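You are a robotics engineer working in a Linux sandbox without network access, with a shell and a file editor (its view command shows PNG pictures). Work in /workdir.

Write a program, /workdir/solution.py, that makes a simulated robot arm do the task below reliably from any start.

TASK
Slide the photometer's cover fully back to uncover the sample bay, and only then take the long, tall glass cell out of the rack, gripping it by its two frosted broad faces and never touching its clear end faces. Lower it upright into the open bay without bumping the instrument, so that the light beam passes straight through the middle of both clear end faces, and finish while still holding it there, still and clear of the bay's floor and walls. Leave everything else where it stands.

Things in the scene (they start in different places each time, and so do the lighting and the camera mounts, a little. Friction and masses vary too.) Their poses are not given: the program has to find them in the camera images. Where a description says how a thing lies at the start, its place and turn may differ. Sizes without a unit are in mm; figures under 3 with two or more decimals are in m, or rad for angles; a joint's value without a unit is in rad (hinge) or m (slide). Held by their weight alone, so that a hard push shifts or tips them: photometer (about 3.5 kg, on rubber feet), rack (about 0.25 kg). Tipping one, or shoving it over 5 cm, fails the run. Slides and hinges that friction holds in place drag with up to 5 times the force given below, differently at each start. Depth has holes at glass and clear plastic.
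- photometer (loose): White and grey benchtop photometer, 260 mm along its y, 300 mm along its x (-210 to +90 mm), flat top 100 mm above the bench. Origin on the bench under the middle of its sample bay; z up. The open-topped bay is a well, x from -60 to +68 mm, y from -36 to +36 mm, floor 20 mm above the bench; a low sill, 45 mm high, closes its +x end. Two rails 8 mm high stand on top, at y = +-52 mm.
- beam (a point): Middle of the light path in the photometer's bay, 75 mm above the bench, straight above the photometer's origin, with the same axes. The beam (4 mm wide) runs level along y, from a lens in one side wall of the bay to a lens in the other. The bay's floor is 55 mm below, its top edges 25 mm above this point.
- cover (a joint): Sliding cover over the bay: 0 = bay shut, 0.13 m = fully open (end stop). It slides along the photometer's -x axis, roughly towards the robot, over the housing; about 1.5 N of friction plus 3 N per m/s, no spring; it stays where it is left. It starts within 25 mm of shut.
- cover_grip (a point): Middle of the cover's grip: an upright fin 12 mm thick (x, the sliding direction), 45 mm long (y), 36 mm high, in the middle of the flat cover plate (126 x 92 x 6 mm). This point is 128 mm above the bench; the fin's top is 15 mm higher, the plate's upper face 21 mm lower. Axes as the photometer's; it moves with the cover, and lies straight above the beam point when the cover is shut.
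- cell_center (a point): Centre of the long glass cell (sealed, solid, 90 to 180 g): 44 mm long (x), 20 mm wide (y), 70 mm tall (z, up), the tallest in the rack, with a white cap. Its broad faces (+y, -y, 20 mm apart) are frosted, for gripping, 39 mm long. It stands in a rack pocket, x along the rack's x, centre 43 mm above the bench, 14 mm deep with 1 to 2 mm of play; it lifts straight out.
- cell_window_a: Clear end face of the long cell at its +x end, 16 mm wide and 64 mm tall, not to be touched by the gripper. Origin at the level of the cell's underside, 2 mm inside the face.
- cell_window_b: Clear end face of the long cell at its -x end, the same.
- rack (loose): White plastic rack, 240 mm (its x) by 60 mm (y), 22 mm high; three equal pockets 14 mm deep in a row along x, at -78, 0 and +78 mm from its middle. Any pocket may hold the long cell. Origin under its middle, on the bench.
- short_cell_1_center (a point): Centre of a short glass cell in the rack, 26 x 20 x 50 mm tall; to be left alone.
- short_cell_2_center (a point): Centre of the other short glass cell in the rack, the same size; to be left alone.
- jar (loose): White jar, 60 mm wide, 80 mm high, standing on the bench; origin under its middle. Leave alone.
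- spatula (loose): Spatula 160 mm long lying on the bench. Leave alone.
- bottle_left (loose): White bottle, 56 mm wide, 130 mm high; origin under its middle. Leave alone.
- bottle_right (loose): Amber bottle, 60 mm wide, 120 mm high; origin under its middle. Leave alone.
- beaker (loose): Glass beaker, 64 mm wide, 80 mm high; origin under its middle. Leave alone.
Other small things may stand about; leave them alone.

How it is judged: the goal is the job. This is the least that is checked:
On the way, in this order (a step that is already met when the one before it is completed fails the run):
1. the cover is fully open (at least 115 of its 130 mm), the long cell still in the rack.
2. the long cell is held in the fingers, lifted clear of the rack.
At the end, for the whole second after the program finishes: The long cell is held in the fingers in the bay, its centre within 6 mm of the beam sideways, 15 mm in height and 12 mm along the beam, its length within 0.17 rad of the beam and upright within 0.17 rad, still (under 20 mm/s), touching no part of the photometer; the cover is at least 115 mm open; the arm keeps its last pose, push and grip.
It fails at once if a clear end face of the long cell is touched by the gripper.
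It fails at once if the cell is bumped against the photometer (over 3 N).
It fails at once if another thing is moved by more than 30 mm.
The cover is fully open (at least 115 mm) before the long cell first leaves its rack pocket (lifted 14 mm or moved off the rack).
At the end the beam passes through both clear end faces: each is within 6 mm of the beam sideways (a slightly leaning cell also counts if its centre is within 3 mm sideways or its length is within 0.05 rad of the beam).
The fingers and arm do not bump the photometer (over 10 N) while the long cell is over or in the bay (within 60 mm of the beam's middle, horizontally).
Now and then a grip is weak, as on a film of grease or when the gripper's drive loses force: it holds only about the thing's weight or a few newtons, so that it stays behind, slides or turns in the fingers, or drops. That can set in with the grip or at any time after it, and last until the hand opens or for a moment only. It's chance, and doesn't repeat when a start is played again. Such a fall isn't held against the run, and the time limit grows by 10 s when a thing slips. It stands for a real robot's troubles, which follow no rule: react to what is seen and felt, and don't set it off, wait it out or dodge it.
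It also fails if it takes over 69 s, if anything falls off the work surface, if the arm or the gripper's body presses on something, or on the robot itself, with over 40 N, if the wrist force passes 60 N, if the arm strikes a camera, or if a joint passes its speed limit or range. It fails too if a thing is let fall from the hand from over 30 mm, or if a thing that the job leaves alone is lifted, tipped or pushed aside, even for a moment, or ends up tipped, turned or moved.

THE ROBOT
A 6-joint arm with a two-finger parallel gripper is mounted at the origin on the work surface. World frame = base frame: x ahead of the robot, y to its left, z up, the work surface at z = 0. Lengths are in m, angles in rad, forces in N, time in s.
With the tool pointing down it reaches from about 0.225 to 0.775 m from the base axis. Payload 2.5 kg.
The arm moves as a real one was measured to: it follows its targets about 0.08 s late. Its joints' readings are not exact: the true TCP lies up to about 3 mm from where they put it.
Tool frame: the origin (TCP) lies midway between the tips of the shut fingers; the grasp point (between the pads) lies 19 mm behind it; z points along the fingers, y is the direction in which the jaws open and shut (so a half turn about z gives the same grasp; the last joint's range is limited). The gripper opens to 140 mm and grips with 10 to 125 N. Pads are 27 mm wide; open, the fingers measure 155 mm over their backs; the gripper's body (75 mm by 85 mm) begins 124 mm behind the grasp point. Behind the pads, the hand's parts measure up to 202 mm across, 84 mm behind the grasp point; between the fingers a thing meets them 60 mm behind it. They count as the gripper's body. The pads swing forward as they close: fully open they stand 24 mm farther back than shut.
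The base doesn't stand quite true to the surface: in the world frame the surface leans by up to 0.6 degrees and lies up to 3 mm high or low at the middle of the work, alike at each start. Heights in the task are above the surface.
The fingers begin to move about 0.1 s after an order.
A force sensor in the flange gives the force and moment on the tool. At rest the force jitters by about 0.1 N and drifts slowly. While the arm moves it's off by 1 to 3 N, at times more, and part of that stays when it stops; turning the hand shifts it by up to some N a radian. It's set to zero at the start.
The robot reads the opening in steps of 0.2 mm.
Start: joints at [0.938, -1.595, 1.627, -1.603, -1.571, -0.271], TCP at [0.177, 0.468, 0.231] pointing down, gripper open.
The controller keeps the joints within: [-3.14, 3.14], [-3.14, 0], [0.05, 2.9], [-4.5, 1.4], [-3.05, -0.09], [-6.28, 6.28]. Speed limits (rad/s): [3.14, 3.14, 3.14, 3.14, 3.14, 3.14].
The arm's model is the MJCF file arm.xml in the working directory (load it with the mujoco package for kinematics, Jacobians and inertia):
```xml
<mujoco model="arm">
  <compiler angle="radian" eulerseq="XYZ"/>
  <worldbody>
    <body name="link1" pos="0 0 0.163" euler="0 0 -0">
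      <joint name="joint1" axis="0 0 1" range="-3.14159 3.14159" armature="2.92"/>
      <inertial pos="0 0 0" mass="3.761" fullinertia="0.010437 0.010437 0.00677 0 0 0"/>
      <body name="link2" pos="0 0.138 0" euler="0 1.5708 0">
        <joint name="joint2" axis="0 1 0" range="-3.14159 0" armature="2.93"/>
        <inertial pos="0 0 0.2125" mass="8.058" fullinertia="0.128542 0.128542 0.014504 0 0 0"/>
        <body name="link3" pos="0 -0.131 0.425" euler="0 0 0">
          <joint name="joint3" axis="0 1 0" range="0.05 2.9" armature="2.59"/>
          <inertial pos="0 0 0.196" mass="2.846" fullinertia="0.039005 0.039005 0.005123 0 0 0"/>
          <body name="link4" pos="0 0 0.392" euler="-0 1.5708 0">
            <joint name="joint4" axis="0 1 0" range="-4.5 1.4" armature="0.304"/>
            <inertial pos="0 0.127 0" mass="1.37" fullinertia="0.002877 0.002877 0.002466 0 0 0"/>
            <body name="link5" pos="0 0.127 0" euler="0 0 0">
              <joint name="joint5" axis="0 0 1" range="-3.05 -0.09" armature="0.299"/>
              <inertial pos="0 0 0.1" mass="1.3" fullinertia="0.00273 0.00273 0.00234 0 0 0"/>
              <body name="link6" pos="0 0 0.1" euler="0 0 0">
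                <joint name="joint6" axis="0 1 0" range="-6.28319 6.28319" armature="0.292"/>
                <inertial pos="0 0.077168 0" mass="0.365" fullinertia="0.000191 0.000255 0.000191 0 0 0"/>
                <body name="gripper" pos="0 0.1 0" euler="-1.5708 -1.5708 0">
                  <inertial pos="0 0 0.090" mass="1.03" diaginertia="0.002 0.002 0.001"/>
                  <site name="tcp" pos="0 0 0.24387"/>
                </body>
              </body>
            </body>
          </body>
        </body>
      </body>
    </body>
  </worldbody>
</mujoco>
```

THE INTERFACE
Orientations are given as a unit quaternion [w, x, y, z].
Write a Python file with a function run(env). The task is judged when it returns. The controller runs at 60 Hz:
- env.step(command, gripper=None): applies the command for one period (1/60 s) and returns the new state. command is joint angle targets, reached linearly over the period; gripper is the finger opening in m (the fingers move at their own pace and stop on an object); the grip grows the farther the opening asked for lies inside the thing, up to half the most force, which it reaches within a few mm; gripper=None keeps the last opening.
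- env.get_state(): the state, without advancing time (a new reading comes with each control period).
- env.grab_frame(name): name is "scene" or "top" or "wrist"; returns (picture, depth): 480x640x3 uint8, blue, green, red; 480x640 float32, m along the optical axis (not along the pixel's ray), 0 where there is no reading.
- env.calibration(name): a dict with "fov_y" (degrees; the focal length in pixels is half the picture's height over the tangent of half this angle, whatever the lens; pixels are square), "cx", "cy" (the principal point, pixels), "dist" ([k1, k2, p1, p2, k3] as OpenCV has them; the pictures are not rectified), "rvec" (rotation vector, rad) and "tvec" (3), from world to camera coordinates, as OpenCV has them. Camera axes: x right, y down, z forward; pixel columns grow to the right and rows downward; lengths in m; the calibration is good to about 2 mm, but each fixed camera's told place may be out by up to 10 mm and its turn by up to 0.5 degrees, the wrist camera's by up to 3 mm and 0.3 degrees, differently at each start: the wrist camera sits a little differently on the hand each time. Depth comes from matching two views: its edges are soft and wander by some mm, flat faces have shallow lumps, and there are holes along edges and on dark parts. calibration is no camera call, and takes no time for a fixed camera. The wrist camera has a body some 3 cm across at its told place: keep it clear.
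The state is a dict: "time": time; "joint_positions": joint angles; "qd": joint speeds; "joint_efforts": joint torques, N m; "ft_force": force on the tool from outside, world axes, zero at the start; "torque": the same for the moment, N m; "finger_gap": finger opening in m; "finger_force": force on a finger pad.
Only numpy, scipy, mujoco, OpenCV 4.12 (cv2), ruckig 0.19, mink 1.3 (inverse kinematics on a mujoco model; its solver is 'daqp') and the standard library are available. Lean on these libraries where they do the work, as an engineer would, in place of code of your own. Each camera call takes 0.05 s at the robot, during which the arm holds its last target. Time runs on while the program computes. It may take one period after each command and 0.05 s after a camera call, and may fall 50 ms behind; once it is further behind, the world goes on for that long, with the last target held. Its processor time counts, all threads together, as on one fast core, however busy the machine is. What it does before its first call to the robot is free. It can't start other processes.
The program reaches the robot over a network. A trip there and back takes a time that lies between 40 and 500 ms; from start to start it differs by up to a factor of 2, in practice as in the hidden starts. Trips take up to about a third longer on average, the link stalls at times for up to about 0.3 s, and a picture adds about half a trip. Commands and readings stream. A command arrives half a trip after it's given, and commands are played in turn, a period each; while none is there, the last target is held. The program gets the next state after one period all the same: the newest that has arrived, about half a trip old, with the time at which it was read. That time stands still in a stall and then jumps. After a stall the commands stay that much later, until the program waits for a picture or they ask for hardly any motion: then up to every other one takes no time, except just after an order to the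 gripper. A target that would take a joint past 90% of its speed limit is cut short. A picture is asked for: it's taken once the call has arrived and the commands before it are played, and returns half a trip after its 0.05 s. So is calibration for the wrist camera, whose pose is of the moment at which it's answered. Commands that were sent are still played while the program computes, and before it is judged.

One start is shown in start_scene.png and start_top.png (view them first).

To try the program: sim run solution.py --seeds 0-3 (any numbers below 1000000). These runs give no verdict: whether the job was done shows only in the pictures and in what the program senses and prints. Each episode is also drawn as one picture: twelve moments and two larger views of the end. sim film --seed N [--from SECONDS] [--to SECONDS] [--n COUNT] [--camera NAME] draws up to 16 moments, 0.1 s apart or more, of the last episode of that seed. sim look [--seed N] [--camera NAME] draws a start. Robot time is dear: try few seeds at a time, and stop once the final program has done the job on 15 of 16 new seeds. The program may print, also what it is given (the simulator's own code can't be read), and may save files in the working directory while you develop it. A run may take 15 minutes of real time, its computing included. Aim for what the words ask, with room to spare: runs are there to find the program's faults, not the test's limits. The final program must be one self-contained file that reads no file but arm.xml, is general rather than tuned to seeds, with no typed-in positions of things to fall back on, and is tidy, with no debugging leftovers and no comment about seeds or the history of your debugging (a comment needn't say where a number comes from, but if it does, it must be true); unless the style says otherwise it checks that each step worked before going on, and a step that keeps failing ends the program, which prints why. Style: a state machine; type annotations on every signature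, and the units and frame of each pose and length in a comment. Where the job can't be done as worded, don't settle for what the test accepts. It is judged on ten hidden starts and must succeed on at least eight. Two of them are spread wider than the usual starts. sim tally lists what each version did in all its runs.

```bash
cd /workdir; ls -la; sim --help; cat arm.xml | head -5; nproc; python -V
```

View /workdir/start_scene.png

View /workdir/start_top.png

```text
total 872
drwxr-xr-x  3 agent agent   4096 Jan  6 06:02 .
drwxr-xr-x 23 root  root    4096 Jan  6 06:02 ..
-rw-r--r--  1 agent agent   1910 Jan  1  1970 arm.xml
drwxr-xr-x  2 agent agent   4096 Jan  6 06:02 pics
-rw-r--r--  1 agent agent 454342 Jan  1  1970 start_scene.png
-rw-r--r--  1 agent agent 418584 Jan  1  1970 start_top.png
usage: sim [-h] {run,look,film,tally} ...

positional arguments:
  {run,look,film,tally}

options:
  -h, --help            show this help message and exit
<mujoco model="arm">
  <compiler angle="radian" eulerseq="XYZ"/>
  <worldbody>
    <body name="link1" pos="0 0 0.163" euler="0 0 -0">
      <joint name="joint1" axis="0 0 1" range="-3.14159 3.14159" armature="2.92"/>
4
Python 3.13.15
```

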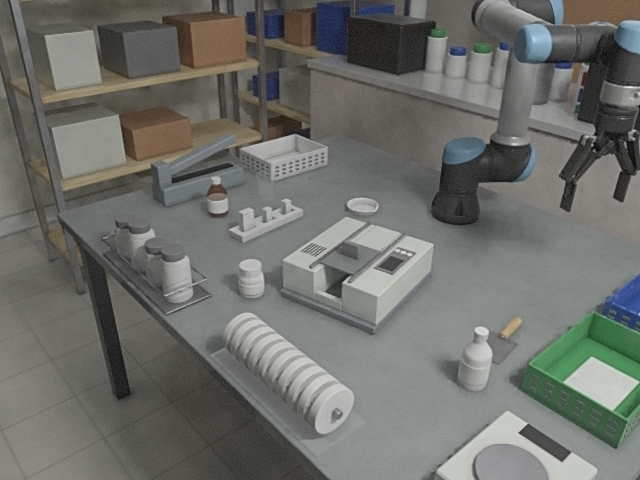

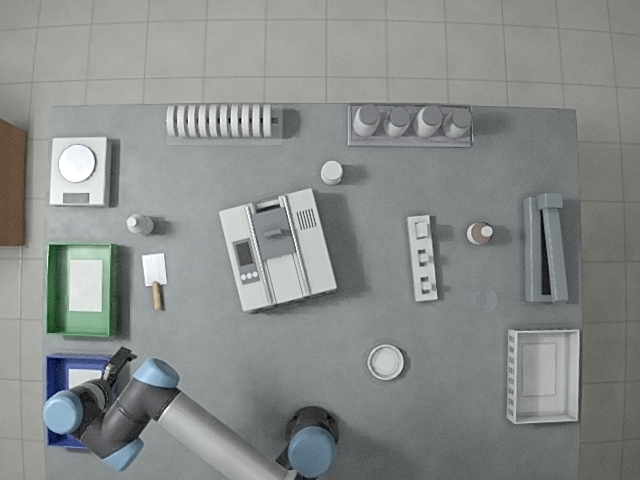

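```bash
cd /workdir; for c in run look film tally; do sim $c --help; done; for s in 1 2 3; do sim look --seed $s --camera top; done; sim look --seed 1 --camera wrist; ls pics
```

```text
usage: sim run [-h] [--seeds SEEDS] [--film] program

positional arguments:
  program

options:
  -h, --help     show this help message and exit
  --seeds SEEDS
  --film
usage: sim look [-h] [--seed SEED] [--camera CAMERA]

options:
  -h, --help       show this help message and exit
  --seed SEED
  --camera CAMERA
usage: sim film [-h] [--seed SEED] [--from START] [--to STOP] [--n N]
                [--camera CAMERA]

options:
  -h, --help       show this help message and exit
  --seed SEED
  --from START
  --to STOP
  --n N
  --camera CAMERA
usage: sim tally [-h] [program]

positional arguments:
  program

options:
  -h, --help  show this help message and exit
picture: /workdir/pics/look_1.png
picture: /workdir/pics/look_2.png
picture: /workdir/pics/look_3.png
picture: /workdir/pics/look_4.png
look_1.png
look_2.png
look_3.png
look_4.png
```

View /workdir/pics/look_1.png

View /workdir/pics/look_2.png

View /workdir/pics/look_3.png

View /workdir/pics/look_4.png

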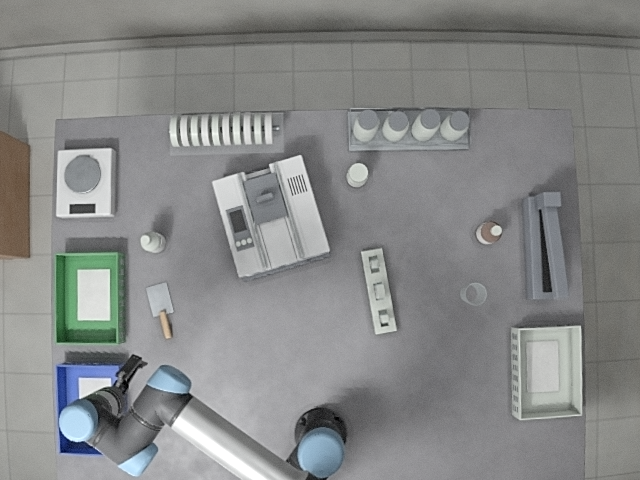

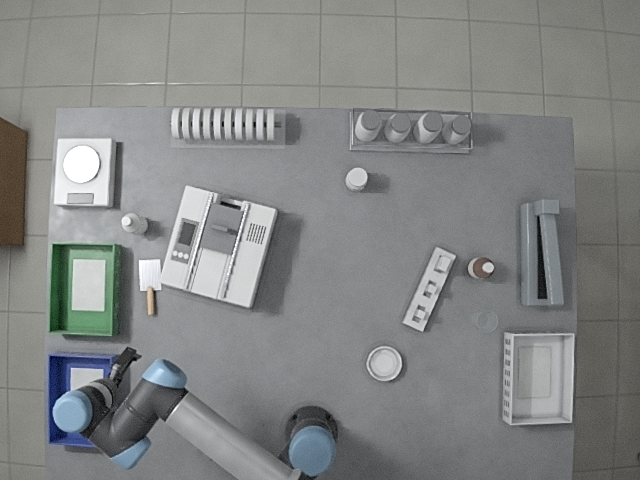

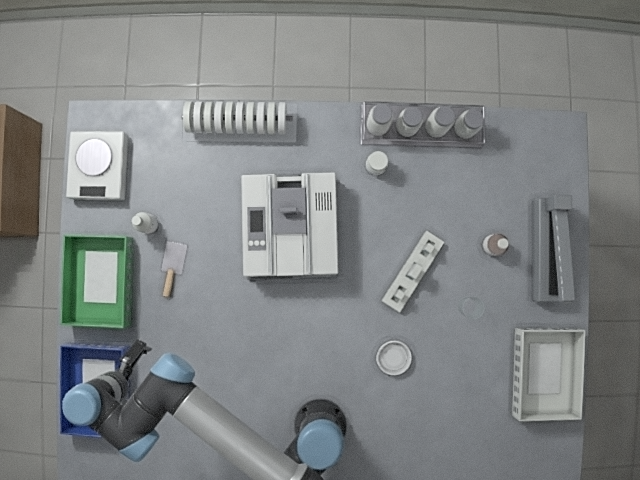

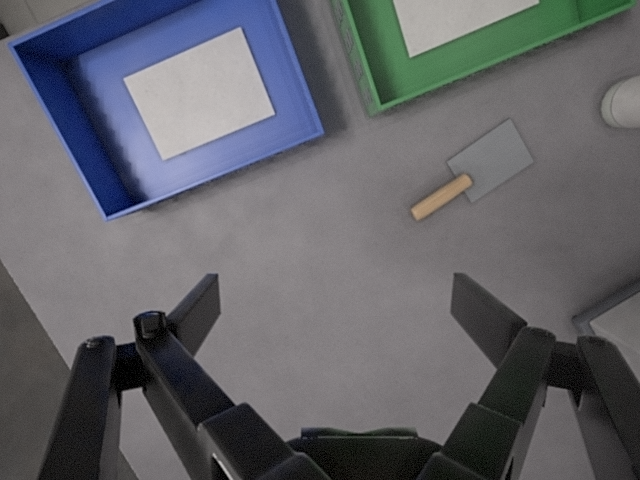

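```bash
cd /workdir; mkdir -p data dev; cat > dev/grab.py <<'E'
import pickle, time, os, numpy as np
def run(env):
    s=env.get_state(); out={'s':s}
    for n in ('top','scene','wrist'):
        out[n]=(env.grab_frame(n), env.calibration(n)); print(n, env.get_state()['time'], out[n][1])
    print(s)
    pickle.dump(out,open('data/start_%d.pkl'%time.time_ns(),'wb'))
E
time sim run dev/grab.py --seeds 0-7; ls data pics
```

```text
seed 0: ran (1.84 s, 0.12 s of it while the program computed)
  peaks (forces smoothed over 0.04 s; joint_speed as a share of its limit): {'wrist_N': 0.02, 'joint_speed': 0.0}
  printed:
    top 0.2167 {'fov_y': 44.03502621930716, 'cx': 314.56363977174703, 'cy': 234.30091179320317, 'dist': array([-0.17551604,  0.        ,  0.        ,  0.        ,  0.        ]), 'rvec': array([ 2.17690985, -2.19882376,  0.08292051]), 'tvec': array([0.00513431, 0.57355532, 1.65977097])}
    scene 0.3583 {'fov_y': 45.79784311035588, 'cx': 317.7300254151205, 'cy': 249.5480728519901, 'dist': array([-0.0253344,  0.       ,  0.       ,  0.       ,  0.       ]), 'rvec': array([ 0.86498324,  2.30299164, -1.29516915]), 'tvec': array([ 0.39778396, -0.11070348,  1.78542837])}
    wrist 0.5167 {'fov_y': 68.79411421634865, 'cx': 317.39041542596846, 'cy': 241.3278602077687, 'dist': array([0.0124081, 0.       , 0.       , 0.       , 0.       ]), 'rvec': array([-2.85479239,  0.52113889,  0.06237103]), 'tvec': array([0.01141008, 0.45325397, 0.58124919])}
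    {'time': 0.0, 'joint_positions': array([ 0.937704, -1.5945  ,  1.6272  , -1.6035  , -1.5708  , -0.271308]), 'qd': array([-0.00016874, -0.00065239, -0.00132105,  0.00033323, -0.00111494,
            0.00057587]), 'joint_efforts': array([-1.28638318e-01, -2.24580341e+01, -2.37164589e+01, -2.64914678e+00,
           -3.36989132e-03,  2.59386736e-03]), 'ft_force': array([0., 0., 0.]), 'torque': array([-6.31761013e-05, -8.88907928e-04,  5.37709650e-04]), 'finger_force': 0.0, 'finger_gap': 0.139941}
seed 1: ran (1.94 s, 0.23 s of it while the program computed)
  peaks (forces smoothed over 0.04 s; joint_speed as a share of its limit): {'wrist_N': 0.02, 'joint_speed': 0.0}
  printed:
    top 0.3167 {'fov_y': 44.03502621930716, 'cx': 314.56363977174703, 'cy': 234.30091179320317, 'dist': array([-0.17551604,  0.        ,  0.        ,  0.        ,  0.        ]), 'rvec': array([ 2.15979438, -2.20429289,  0.08353059]), 'tvec': array([0.03093065, 0.56146025, 1.67654337])}
    scene 0.4583 {'fov_y': 45.79784311035588, 'cx': 317.7300254151205, 'cy': 249.5480728519901, 'dist': array([-0.0253344,  0.       ,  0.       ,  0.       ,  0.       ]), 'rvec': array([ 0.88023891,  2.28385169, -1.30441876]), 'tvec': array([ 0.39743695, -0.12273938,  1.75845031])}
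    wrist 0.6167 {'fov_y': 68.79411421634865, 'cx': 317.39041542596846, 'cy': 241.3278602077687, 'dist': array([0.0124081, 0.       , 0.       , 0.       , 0.       ]), 'rvec': array([-2.85479236,  0.52113903,  0.06237096]), 'tvec': array([0.01140957, 0.45325432, 0.58124757])}
    {'time': 0.0, 'joint_positions': array([ 0.937704, -1.5945  ,  1.6272  , -1.6035  , -1.5708  , -0.271296]), 'qd': array([-0.00062396, -0.00033149, -0.00122396,  0.0005798 ,  0.00015179,
            0.00115025]), 'joint_efforts': array([-1.27221239e-01, -2.24666031e+01, -2.37132246e+01, -2.64817632e+00,
            3.85122463e-03,  6.06532178e-03]), 'ft_force': array([0., 0., 0.]), 'torque': array([0.01030295, 0.00686824, 0.00388226]), 'finger_force': 0.0, 'finger_gap': 0.139941}
seed 2: ran (2.04 s, 0.21 s of it while the program computed)
  peaks (forces smoothed over 0.04 s; joint_speed as a share of its limit): {'wrist_N': 0.02, 'joint_speed': 0.0}
  printed:
    top 0.425 {'fov_y': 44.03502621930716, 'cx': 314.56363977174703, 'cy': 234.30091179320317, 'dist': array([-0.17551604,  0.        ,  0.        ,  0.        ,  0.        ]), 'rvec': array([ 2.20613083, -2.17881686,  0.10724569]), 'tvec': array([-0.00767297,  0.57740108,  1.6870015 ])}
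    scene 0.5417 {'fov_y': 45.79784311035588, 'cx': 317.7300254151205, 'cy': 249.5480728519901, 'dist': array([-0.0253344,  0.       ,  0.       ,  0.       ,  0.       ]), 'rvec': array([ 0.89533575,  2.29789204, -1.3255324 ]), 'tvec': array([ 0.41827883, -0.13194726,  1.78935155])}
    wrist 0.7167 {'fov_y': 68.79411421634865, 'cx': 317.39041542596846, 'cy': 241.3278602077687, 'dist': array([0.0124081, 0.       , 0.       , 0.       , 0.       ]), 'rvec': array([-2.85479216,  0.52113915,  0.06237101]), 'tvec': array([0.01140688, 0.45325637, 0.58124727])}
    {'time': 0.0, 'joint_positions': array([ 0.937704, -1.5945  ,  1.6272  , -1.6035  , -1.5708  , -0.271296]), 'qd': array([-7.06051549e-04, -7.42489538e-04, -2.43211738e-04,  8.44709742e-04,
           -1.67175559e-04,  9.18317941e-05]), 'joint_efforts': array([-1.28614842e-01, -2.24723634e+01, -2.37167143e+01, -2.64927705e+00,
           -2.77694082e-03, -4.72720923e-03]), 'ft_force': array([0., 0., 0.]), 'torque': array([-0.00015816,  0.00149679,  0.00112872]), 'finger_force': 0.0, 'finger_gap': 0.139941}
seed 3: ran (1.86 s, 0.17 s of it while the program computed)
  peaks (forces smoothed over 0.04 s; joint_speed as a share of its limit): {'wrist_N': 0.02, 'joint_speed': 0.0}
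  printed:
    top 0.2667 {'fov_y': 44.03502621930716, 'cx': 314.56363977174703, 'cy': 234.30091179320317, 'dist': array([-0.17551604,  0.        ,  0.        ,  0.        ,  0.        ]), 'rvec': array([ 2.22058224, -2.16882221,  0.05872309]), 'tvec': array([0.00639018, 0.55109084, 1.69697498])}
    scene 0.3833 {'fov_y': 45.79784311035588, 'cx': 317.7300254151205, 'cy': 249.5480728519901, 'dist': array([-0.0253344,  0.       ,  0.       ,  0.       ,  0.       ]), 'rvec': array([ 0.88398326,  2.29881566, -1.31584757]), 'tvec': array([ 0.42462644, -0.12388932,  1.78225681])}
    wrist 0.5417 {'fov_y': 68.79411421634865, 'cx': 317.39041542596846, 'cy': 241.3278602077687, 'dist': array([0.0124081, 0.       , 0.       , 0.       , 0.       ]), 'rvec': array([-2.85479229,  0.52113952,  0.06237099]), 'tvec': array([0.01140909, 0.45325477, 0.58124826])}
    {'time': 0.0, 'joint_positions': array([ 0.937704, -1.5945  ,  1.6272  , -1.6035  , -1.5708  , -0.271296]), 'qd': array([-0.00081446, -0.00011863, -0.00058978,  0.00097575, -0.00069609,
            0.00024642]), 'joint_efforts': array([-1.34084188e-01, -2.24820411e+01, -2.37181865e+01, -2.64194573e+00,
            3.06725019e-04, -9.57143375e-04]), 'ft_force': array([0., 0., 0.]), 'torque': array([-0.00811094,  0.0012704 ,  0.00618317]), 'finger_force': 0.0, 'finger_gap': 0.139941}
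seed 4: ran (1.94 s, 0.19 s of it while the program computed)
  peaks (forces smoothed over 0.04 s; joint_speed as a share of its limit): {'wrist_N': 0.02, 'joint_speed': 0.0}
  printed:
    top 0.225 {'fov_y': 44.03502621930716, 'cx': 314.56363977174703, 'cy': 234.30091179320317, 'dist': array([-0.17551604,  0.        ,  0.        ,  0.        ,  0.        ]), 'rvec': array([ 2.18644638, -2.16415138,  0.0779565 ]), 'tvec': array([0.01861005, 0.57292728, 1.67294793])}
    scene 0.3417 {'fov_y': 45.79784311035588, 'cx': 317.7300254151205, 'cy': 249.5480728519901, 'dist': array([-0.0253344,  0.       ,  0.       ,  0.       ,  0.       ]), 'rvec': array([ 0.89185555,  2.27219064, -1.32517841]), 'tvec': array([ 0.37914152, -0.09956293,  1.80488049])}
    wrist 0.5417 {'fov_y': 68.79411421634865, 'cx': 317.39041542596846, 'cy': 241.3278602077687, 'dist': array([0.0124081, 0.       , 0.       , 0.       , 0.       ]), 'rvec': array([-2.85479226,  0.52113953,  0.06237108]), 'tvec': array([0.01141037, 0.45325368, 0.58124726])}
    {'time': 0.0, 'joint_positions': array([ 0.937704, -1.5945  ,  1.6272  , -1.6035  , -1.5708  , -0.271296]), 'qd': array([-0.00056987, -0.00029165, -0.00084906,  0.00031336, -0.00086988,
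            0.00073246]), 'joint_efforts': array([-1.29754474e-01, -2.24774336e+01, -2.37182157e+01, -2.64668562e+00,
           -8.62102581e-03, -3.59597403e-03]), 'ft_force': array([0., 0., 0.]), 'torque': array([ 0.00143882, -0.00269107,  0.01259288]), 'finger_force': 0.0, 'finger_gap': 0.139941}
seed 5: ran (1.97 s, 0.08 s of it while the program computed)
  peaks (forces smoothed over 0.04 s; joint_speed as a share of its limit): {'wrist_N': 0.02, 'joint_speed': 0.0}
  printed:
    top 0.1167 {'fov_y': 44.03502621930716, 'cx': 314.56363977174703, 'cy': 234.30091179320317, 'dist': array([-0.17551604,  0.        ,  0.        ,  0.        ,  0.        ]), 'rvec': array([ 2.17494404, -2.21494924,  0.09229531]), 'tvec': array([0.01145936, 0.55905643, 1.67020521])}
    scene 0.45 {'fov_y': 45.79784311035588, 'cx': 317.7300254151205, 'cy': 249.5480728519901, 'dist': array([-0.0253344,  0.       ,  0.       ,  0.       ,  0.       ]), 'rvec': array([ 0.82806132,  2.30217893, -1.31673386]), 'tvec': array([ 0.44010088, -0.08173511,  1.77148513])}
    wrist 0.6417 {'fov_y': 68.79411421634865, 'cx': 317.39041542596846, 'cy': 241.3278602077687, 'dist': array([0.0124081, 0.       , 0.       , 0.       , 0.       ]), 'rvec': array([-2.85479231,  0.5211393 ,  0.06237086]), 'tvec': array([0.01140709, 0.45325634, 0.58124822])}
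    {'time': 0.0, 'joint_positions': array([ 0.937704, -1.5945  ,  1.6272  , -1.6035  , -1.5708  , -0.271296]), 'qd': array([-3.19047634e-04,  2.47205538e-04, -9.82755941e-04,  1.96582260e-05,
           -3.63166507e-04,  5.65521164e-04]), 'joint_efforts': array([-1.29108096e-01, -2.24894104e+01, -2.37247610e+01, -2.64367371e+00,
           -1.03749120e-02,  3.02229449e-03]), 'ft_force': array([0., 0., 0.]), 'torque': array([-0.01211927, -0.00426248, -0.00103394]), 'finger_force': 0.0, 'finger_gap': 0.139941}
seed 6: ran (1.84 s, 0.15 s of it while the program computed)
  peaks (forces smoothed over 0.04 s; joint_speed as a share of its limit): {'wrist_N': 0.02, 'joint_speed': 0.0}
  printed:
    top 0.25 {'fov_y': 44.03502621930716, 'cx': 314.56363977174703, 'cy': 234.30091179320317, 'dist': array([-0.17551604,  0.        ,  0.        ,  0.        ,  0.        ]), 'rvec': array([ 2.20723039, -2.18025271,  0.07416491]), 'tvec': array([-0.01249739,  0.57367891,  1.67714475])}
    scene 0.35 {'fov_y': 45.79784311035588, 'cx': 317.7300254151205, 'cy': 249.5480728519901, 'dist': array([-0.0253344,  0.       ,  0.       ,  0.       ,  0.       ]), 'rvec': array([ 0.87747437,  2.30391795, -1.30047719]), 'tvec': array([ 0.40578743, -0.12213285,  1.77943956])}
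    wrist 0.5167 {'fov_y': 68.79411421634865, 'cx': 317.39041542596846, 'cy': 241.3278602077687, 'dist': array([0.0124081, 0.       , 0.       , 0.       , 0.       ]), 'rvec': array([-2.85479239,  0.52113889,  0.06237103]), 'tvec': array([0.01140953, 0.45325434, 0.58124766])}
    {'time': 0.0, 'joint_positions': array([ 0.937704, -1.5945  ,  1.6272  , -1.6035  , -1.5708  , -0.271296]), 'qd': array([-0.00085379,  0.00012002, -0.00061333,  0.00026139, -0.00077694,
            0.00078157]), 'joint_efforts': array([-1.31786489e-01, -2.24781233e+01, -2.37171466e+01, -2.64056177e+00,
            3.47703032e-03,  2.90204044e-03]), 'ft_force': array([0., 0., 0.]), 'torque': array([ 0.00149899, -0.00811041,  0.00559242]), 'finger_force': 0.0, 'finger_gap': 0.139941}
seed 7: ran (1.69 s)
  peaks (forces smoothed over 0.04 s; joint_speed as a share of its limit): {'wrist_N': 0.02, 'joint_speed': 0.0}
  printed:
    top 0.0833 {'fov_y': 44.03502621930716, 'cx': 314.56363977174703, 'cy': 234.30091179320317, 'dist': array([-0.17551604,  0.        ,  0.        ,  0.        ,  0.        ]), 'rvec': array([ 2.20736349, -2.14113679,  0.0852029 ]), 'tvec': array([0.00577234, 0.57312825, 1.65569091])}
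    scene 0.2167 {'fov_y': 45.79784311035588, 'cx': 317.7300254151205, 'cy': 249.5480728519901, 'dist': array([-0.0253344,  0.       ,  0.       ,  0.       ,  0.       ]), 'rvec': array([ 0.8946953 ,  2.28595391, -1.33568924]), 'tvec': array([ 0.40884755, -0.11333467,  1.75131974])}
    wrist 0.375 {'fov_y': 68.79411421634865, 'cx': 317.39041542596846, 'cy': 241.3278602077687, 'dist': array([0.0124081, 0.       , 0.       , 0.       , 0.       ]), 'rvec': array([-2.85479226,  0.52113889,  0.06237079]), 'tvec': array([0.01140994, 0.45325373, 0.58124539])}
    {'time': 0.0, 'joint_positions': array([ 0.937704, -1.5945  ,  1.6272  , -1.6035  , -1.5708  , -0.271296]), 'qd': array([-7.60423689e-04, -4.22666024e-04, -6.27042976e-04,  6.66483220e-04,
           -2.02071695e-05,  1.95357779e-04]), 'joint_efforts': array([-1.29924155e-01, -2.24707557e+01, -2.37224432e+01, -2.63432976e+00,
           -7.78410614e-03, -9.10779231e-03]), 'ft_force': array([0., 0., 0.]), 'torque': array([ 0.0095575 , -0.00333134, -0.00882448]), 'finger_force': 0.0, 'finger_gap': 0.139941}
8 run
data:
start_1799215496676092263.pkl
start_1799215496682035718.pkl
start_1799215496845617923.pkl
start_1799215499501226424.pkl
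start_1799215512521191198.pkl
start_1799215514918606325.pkl
start_1799215515476561497.pkl
start_1799215517186982989.pkl

pics:
look_1.png
look_2.png
look_3.png
look_4.png

real	0m49.705s
user	0m0.037s
sys	0m0.021s
```

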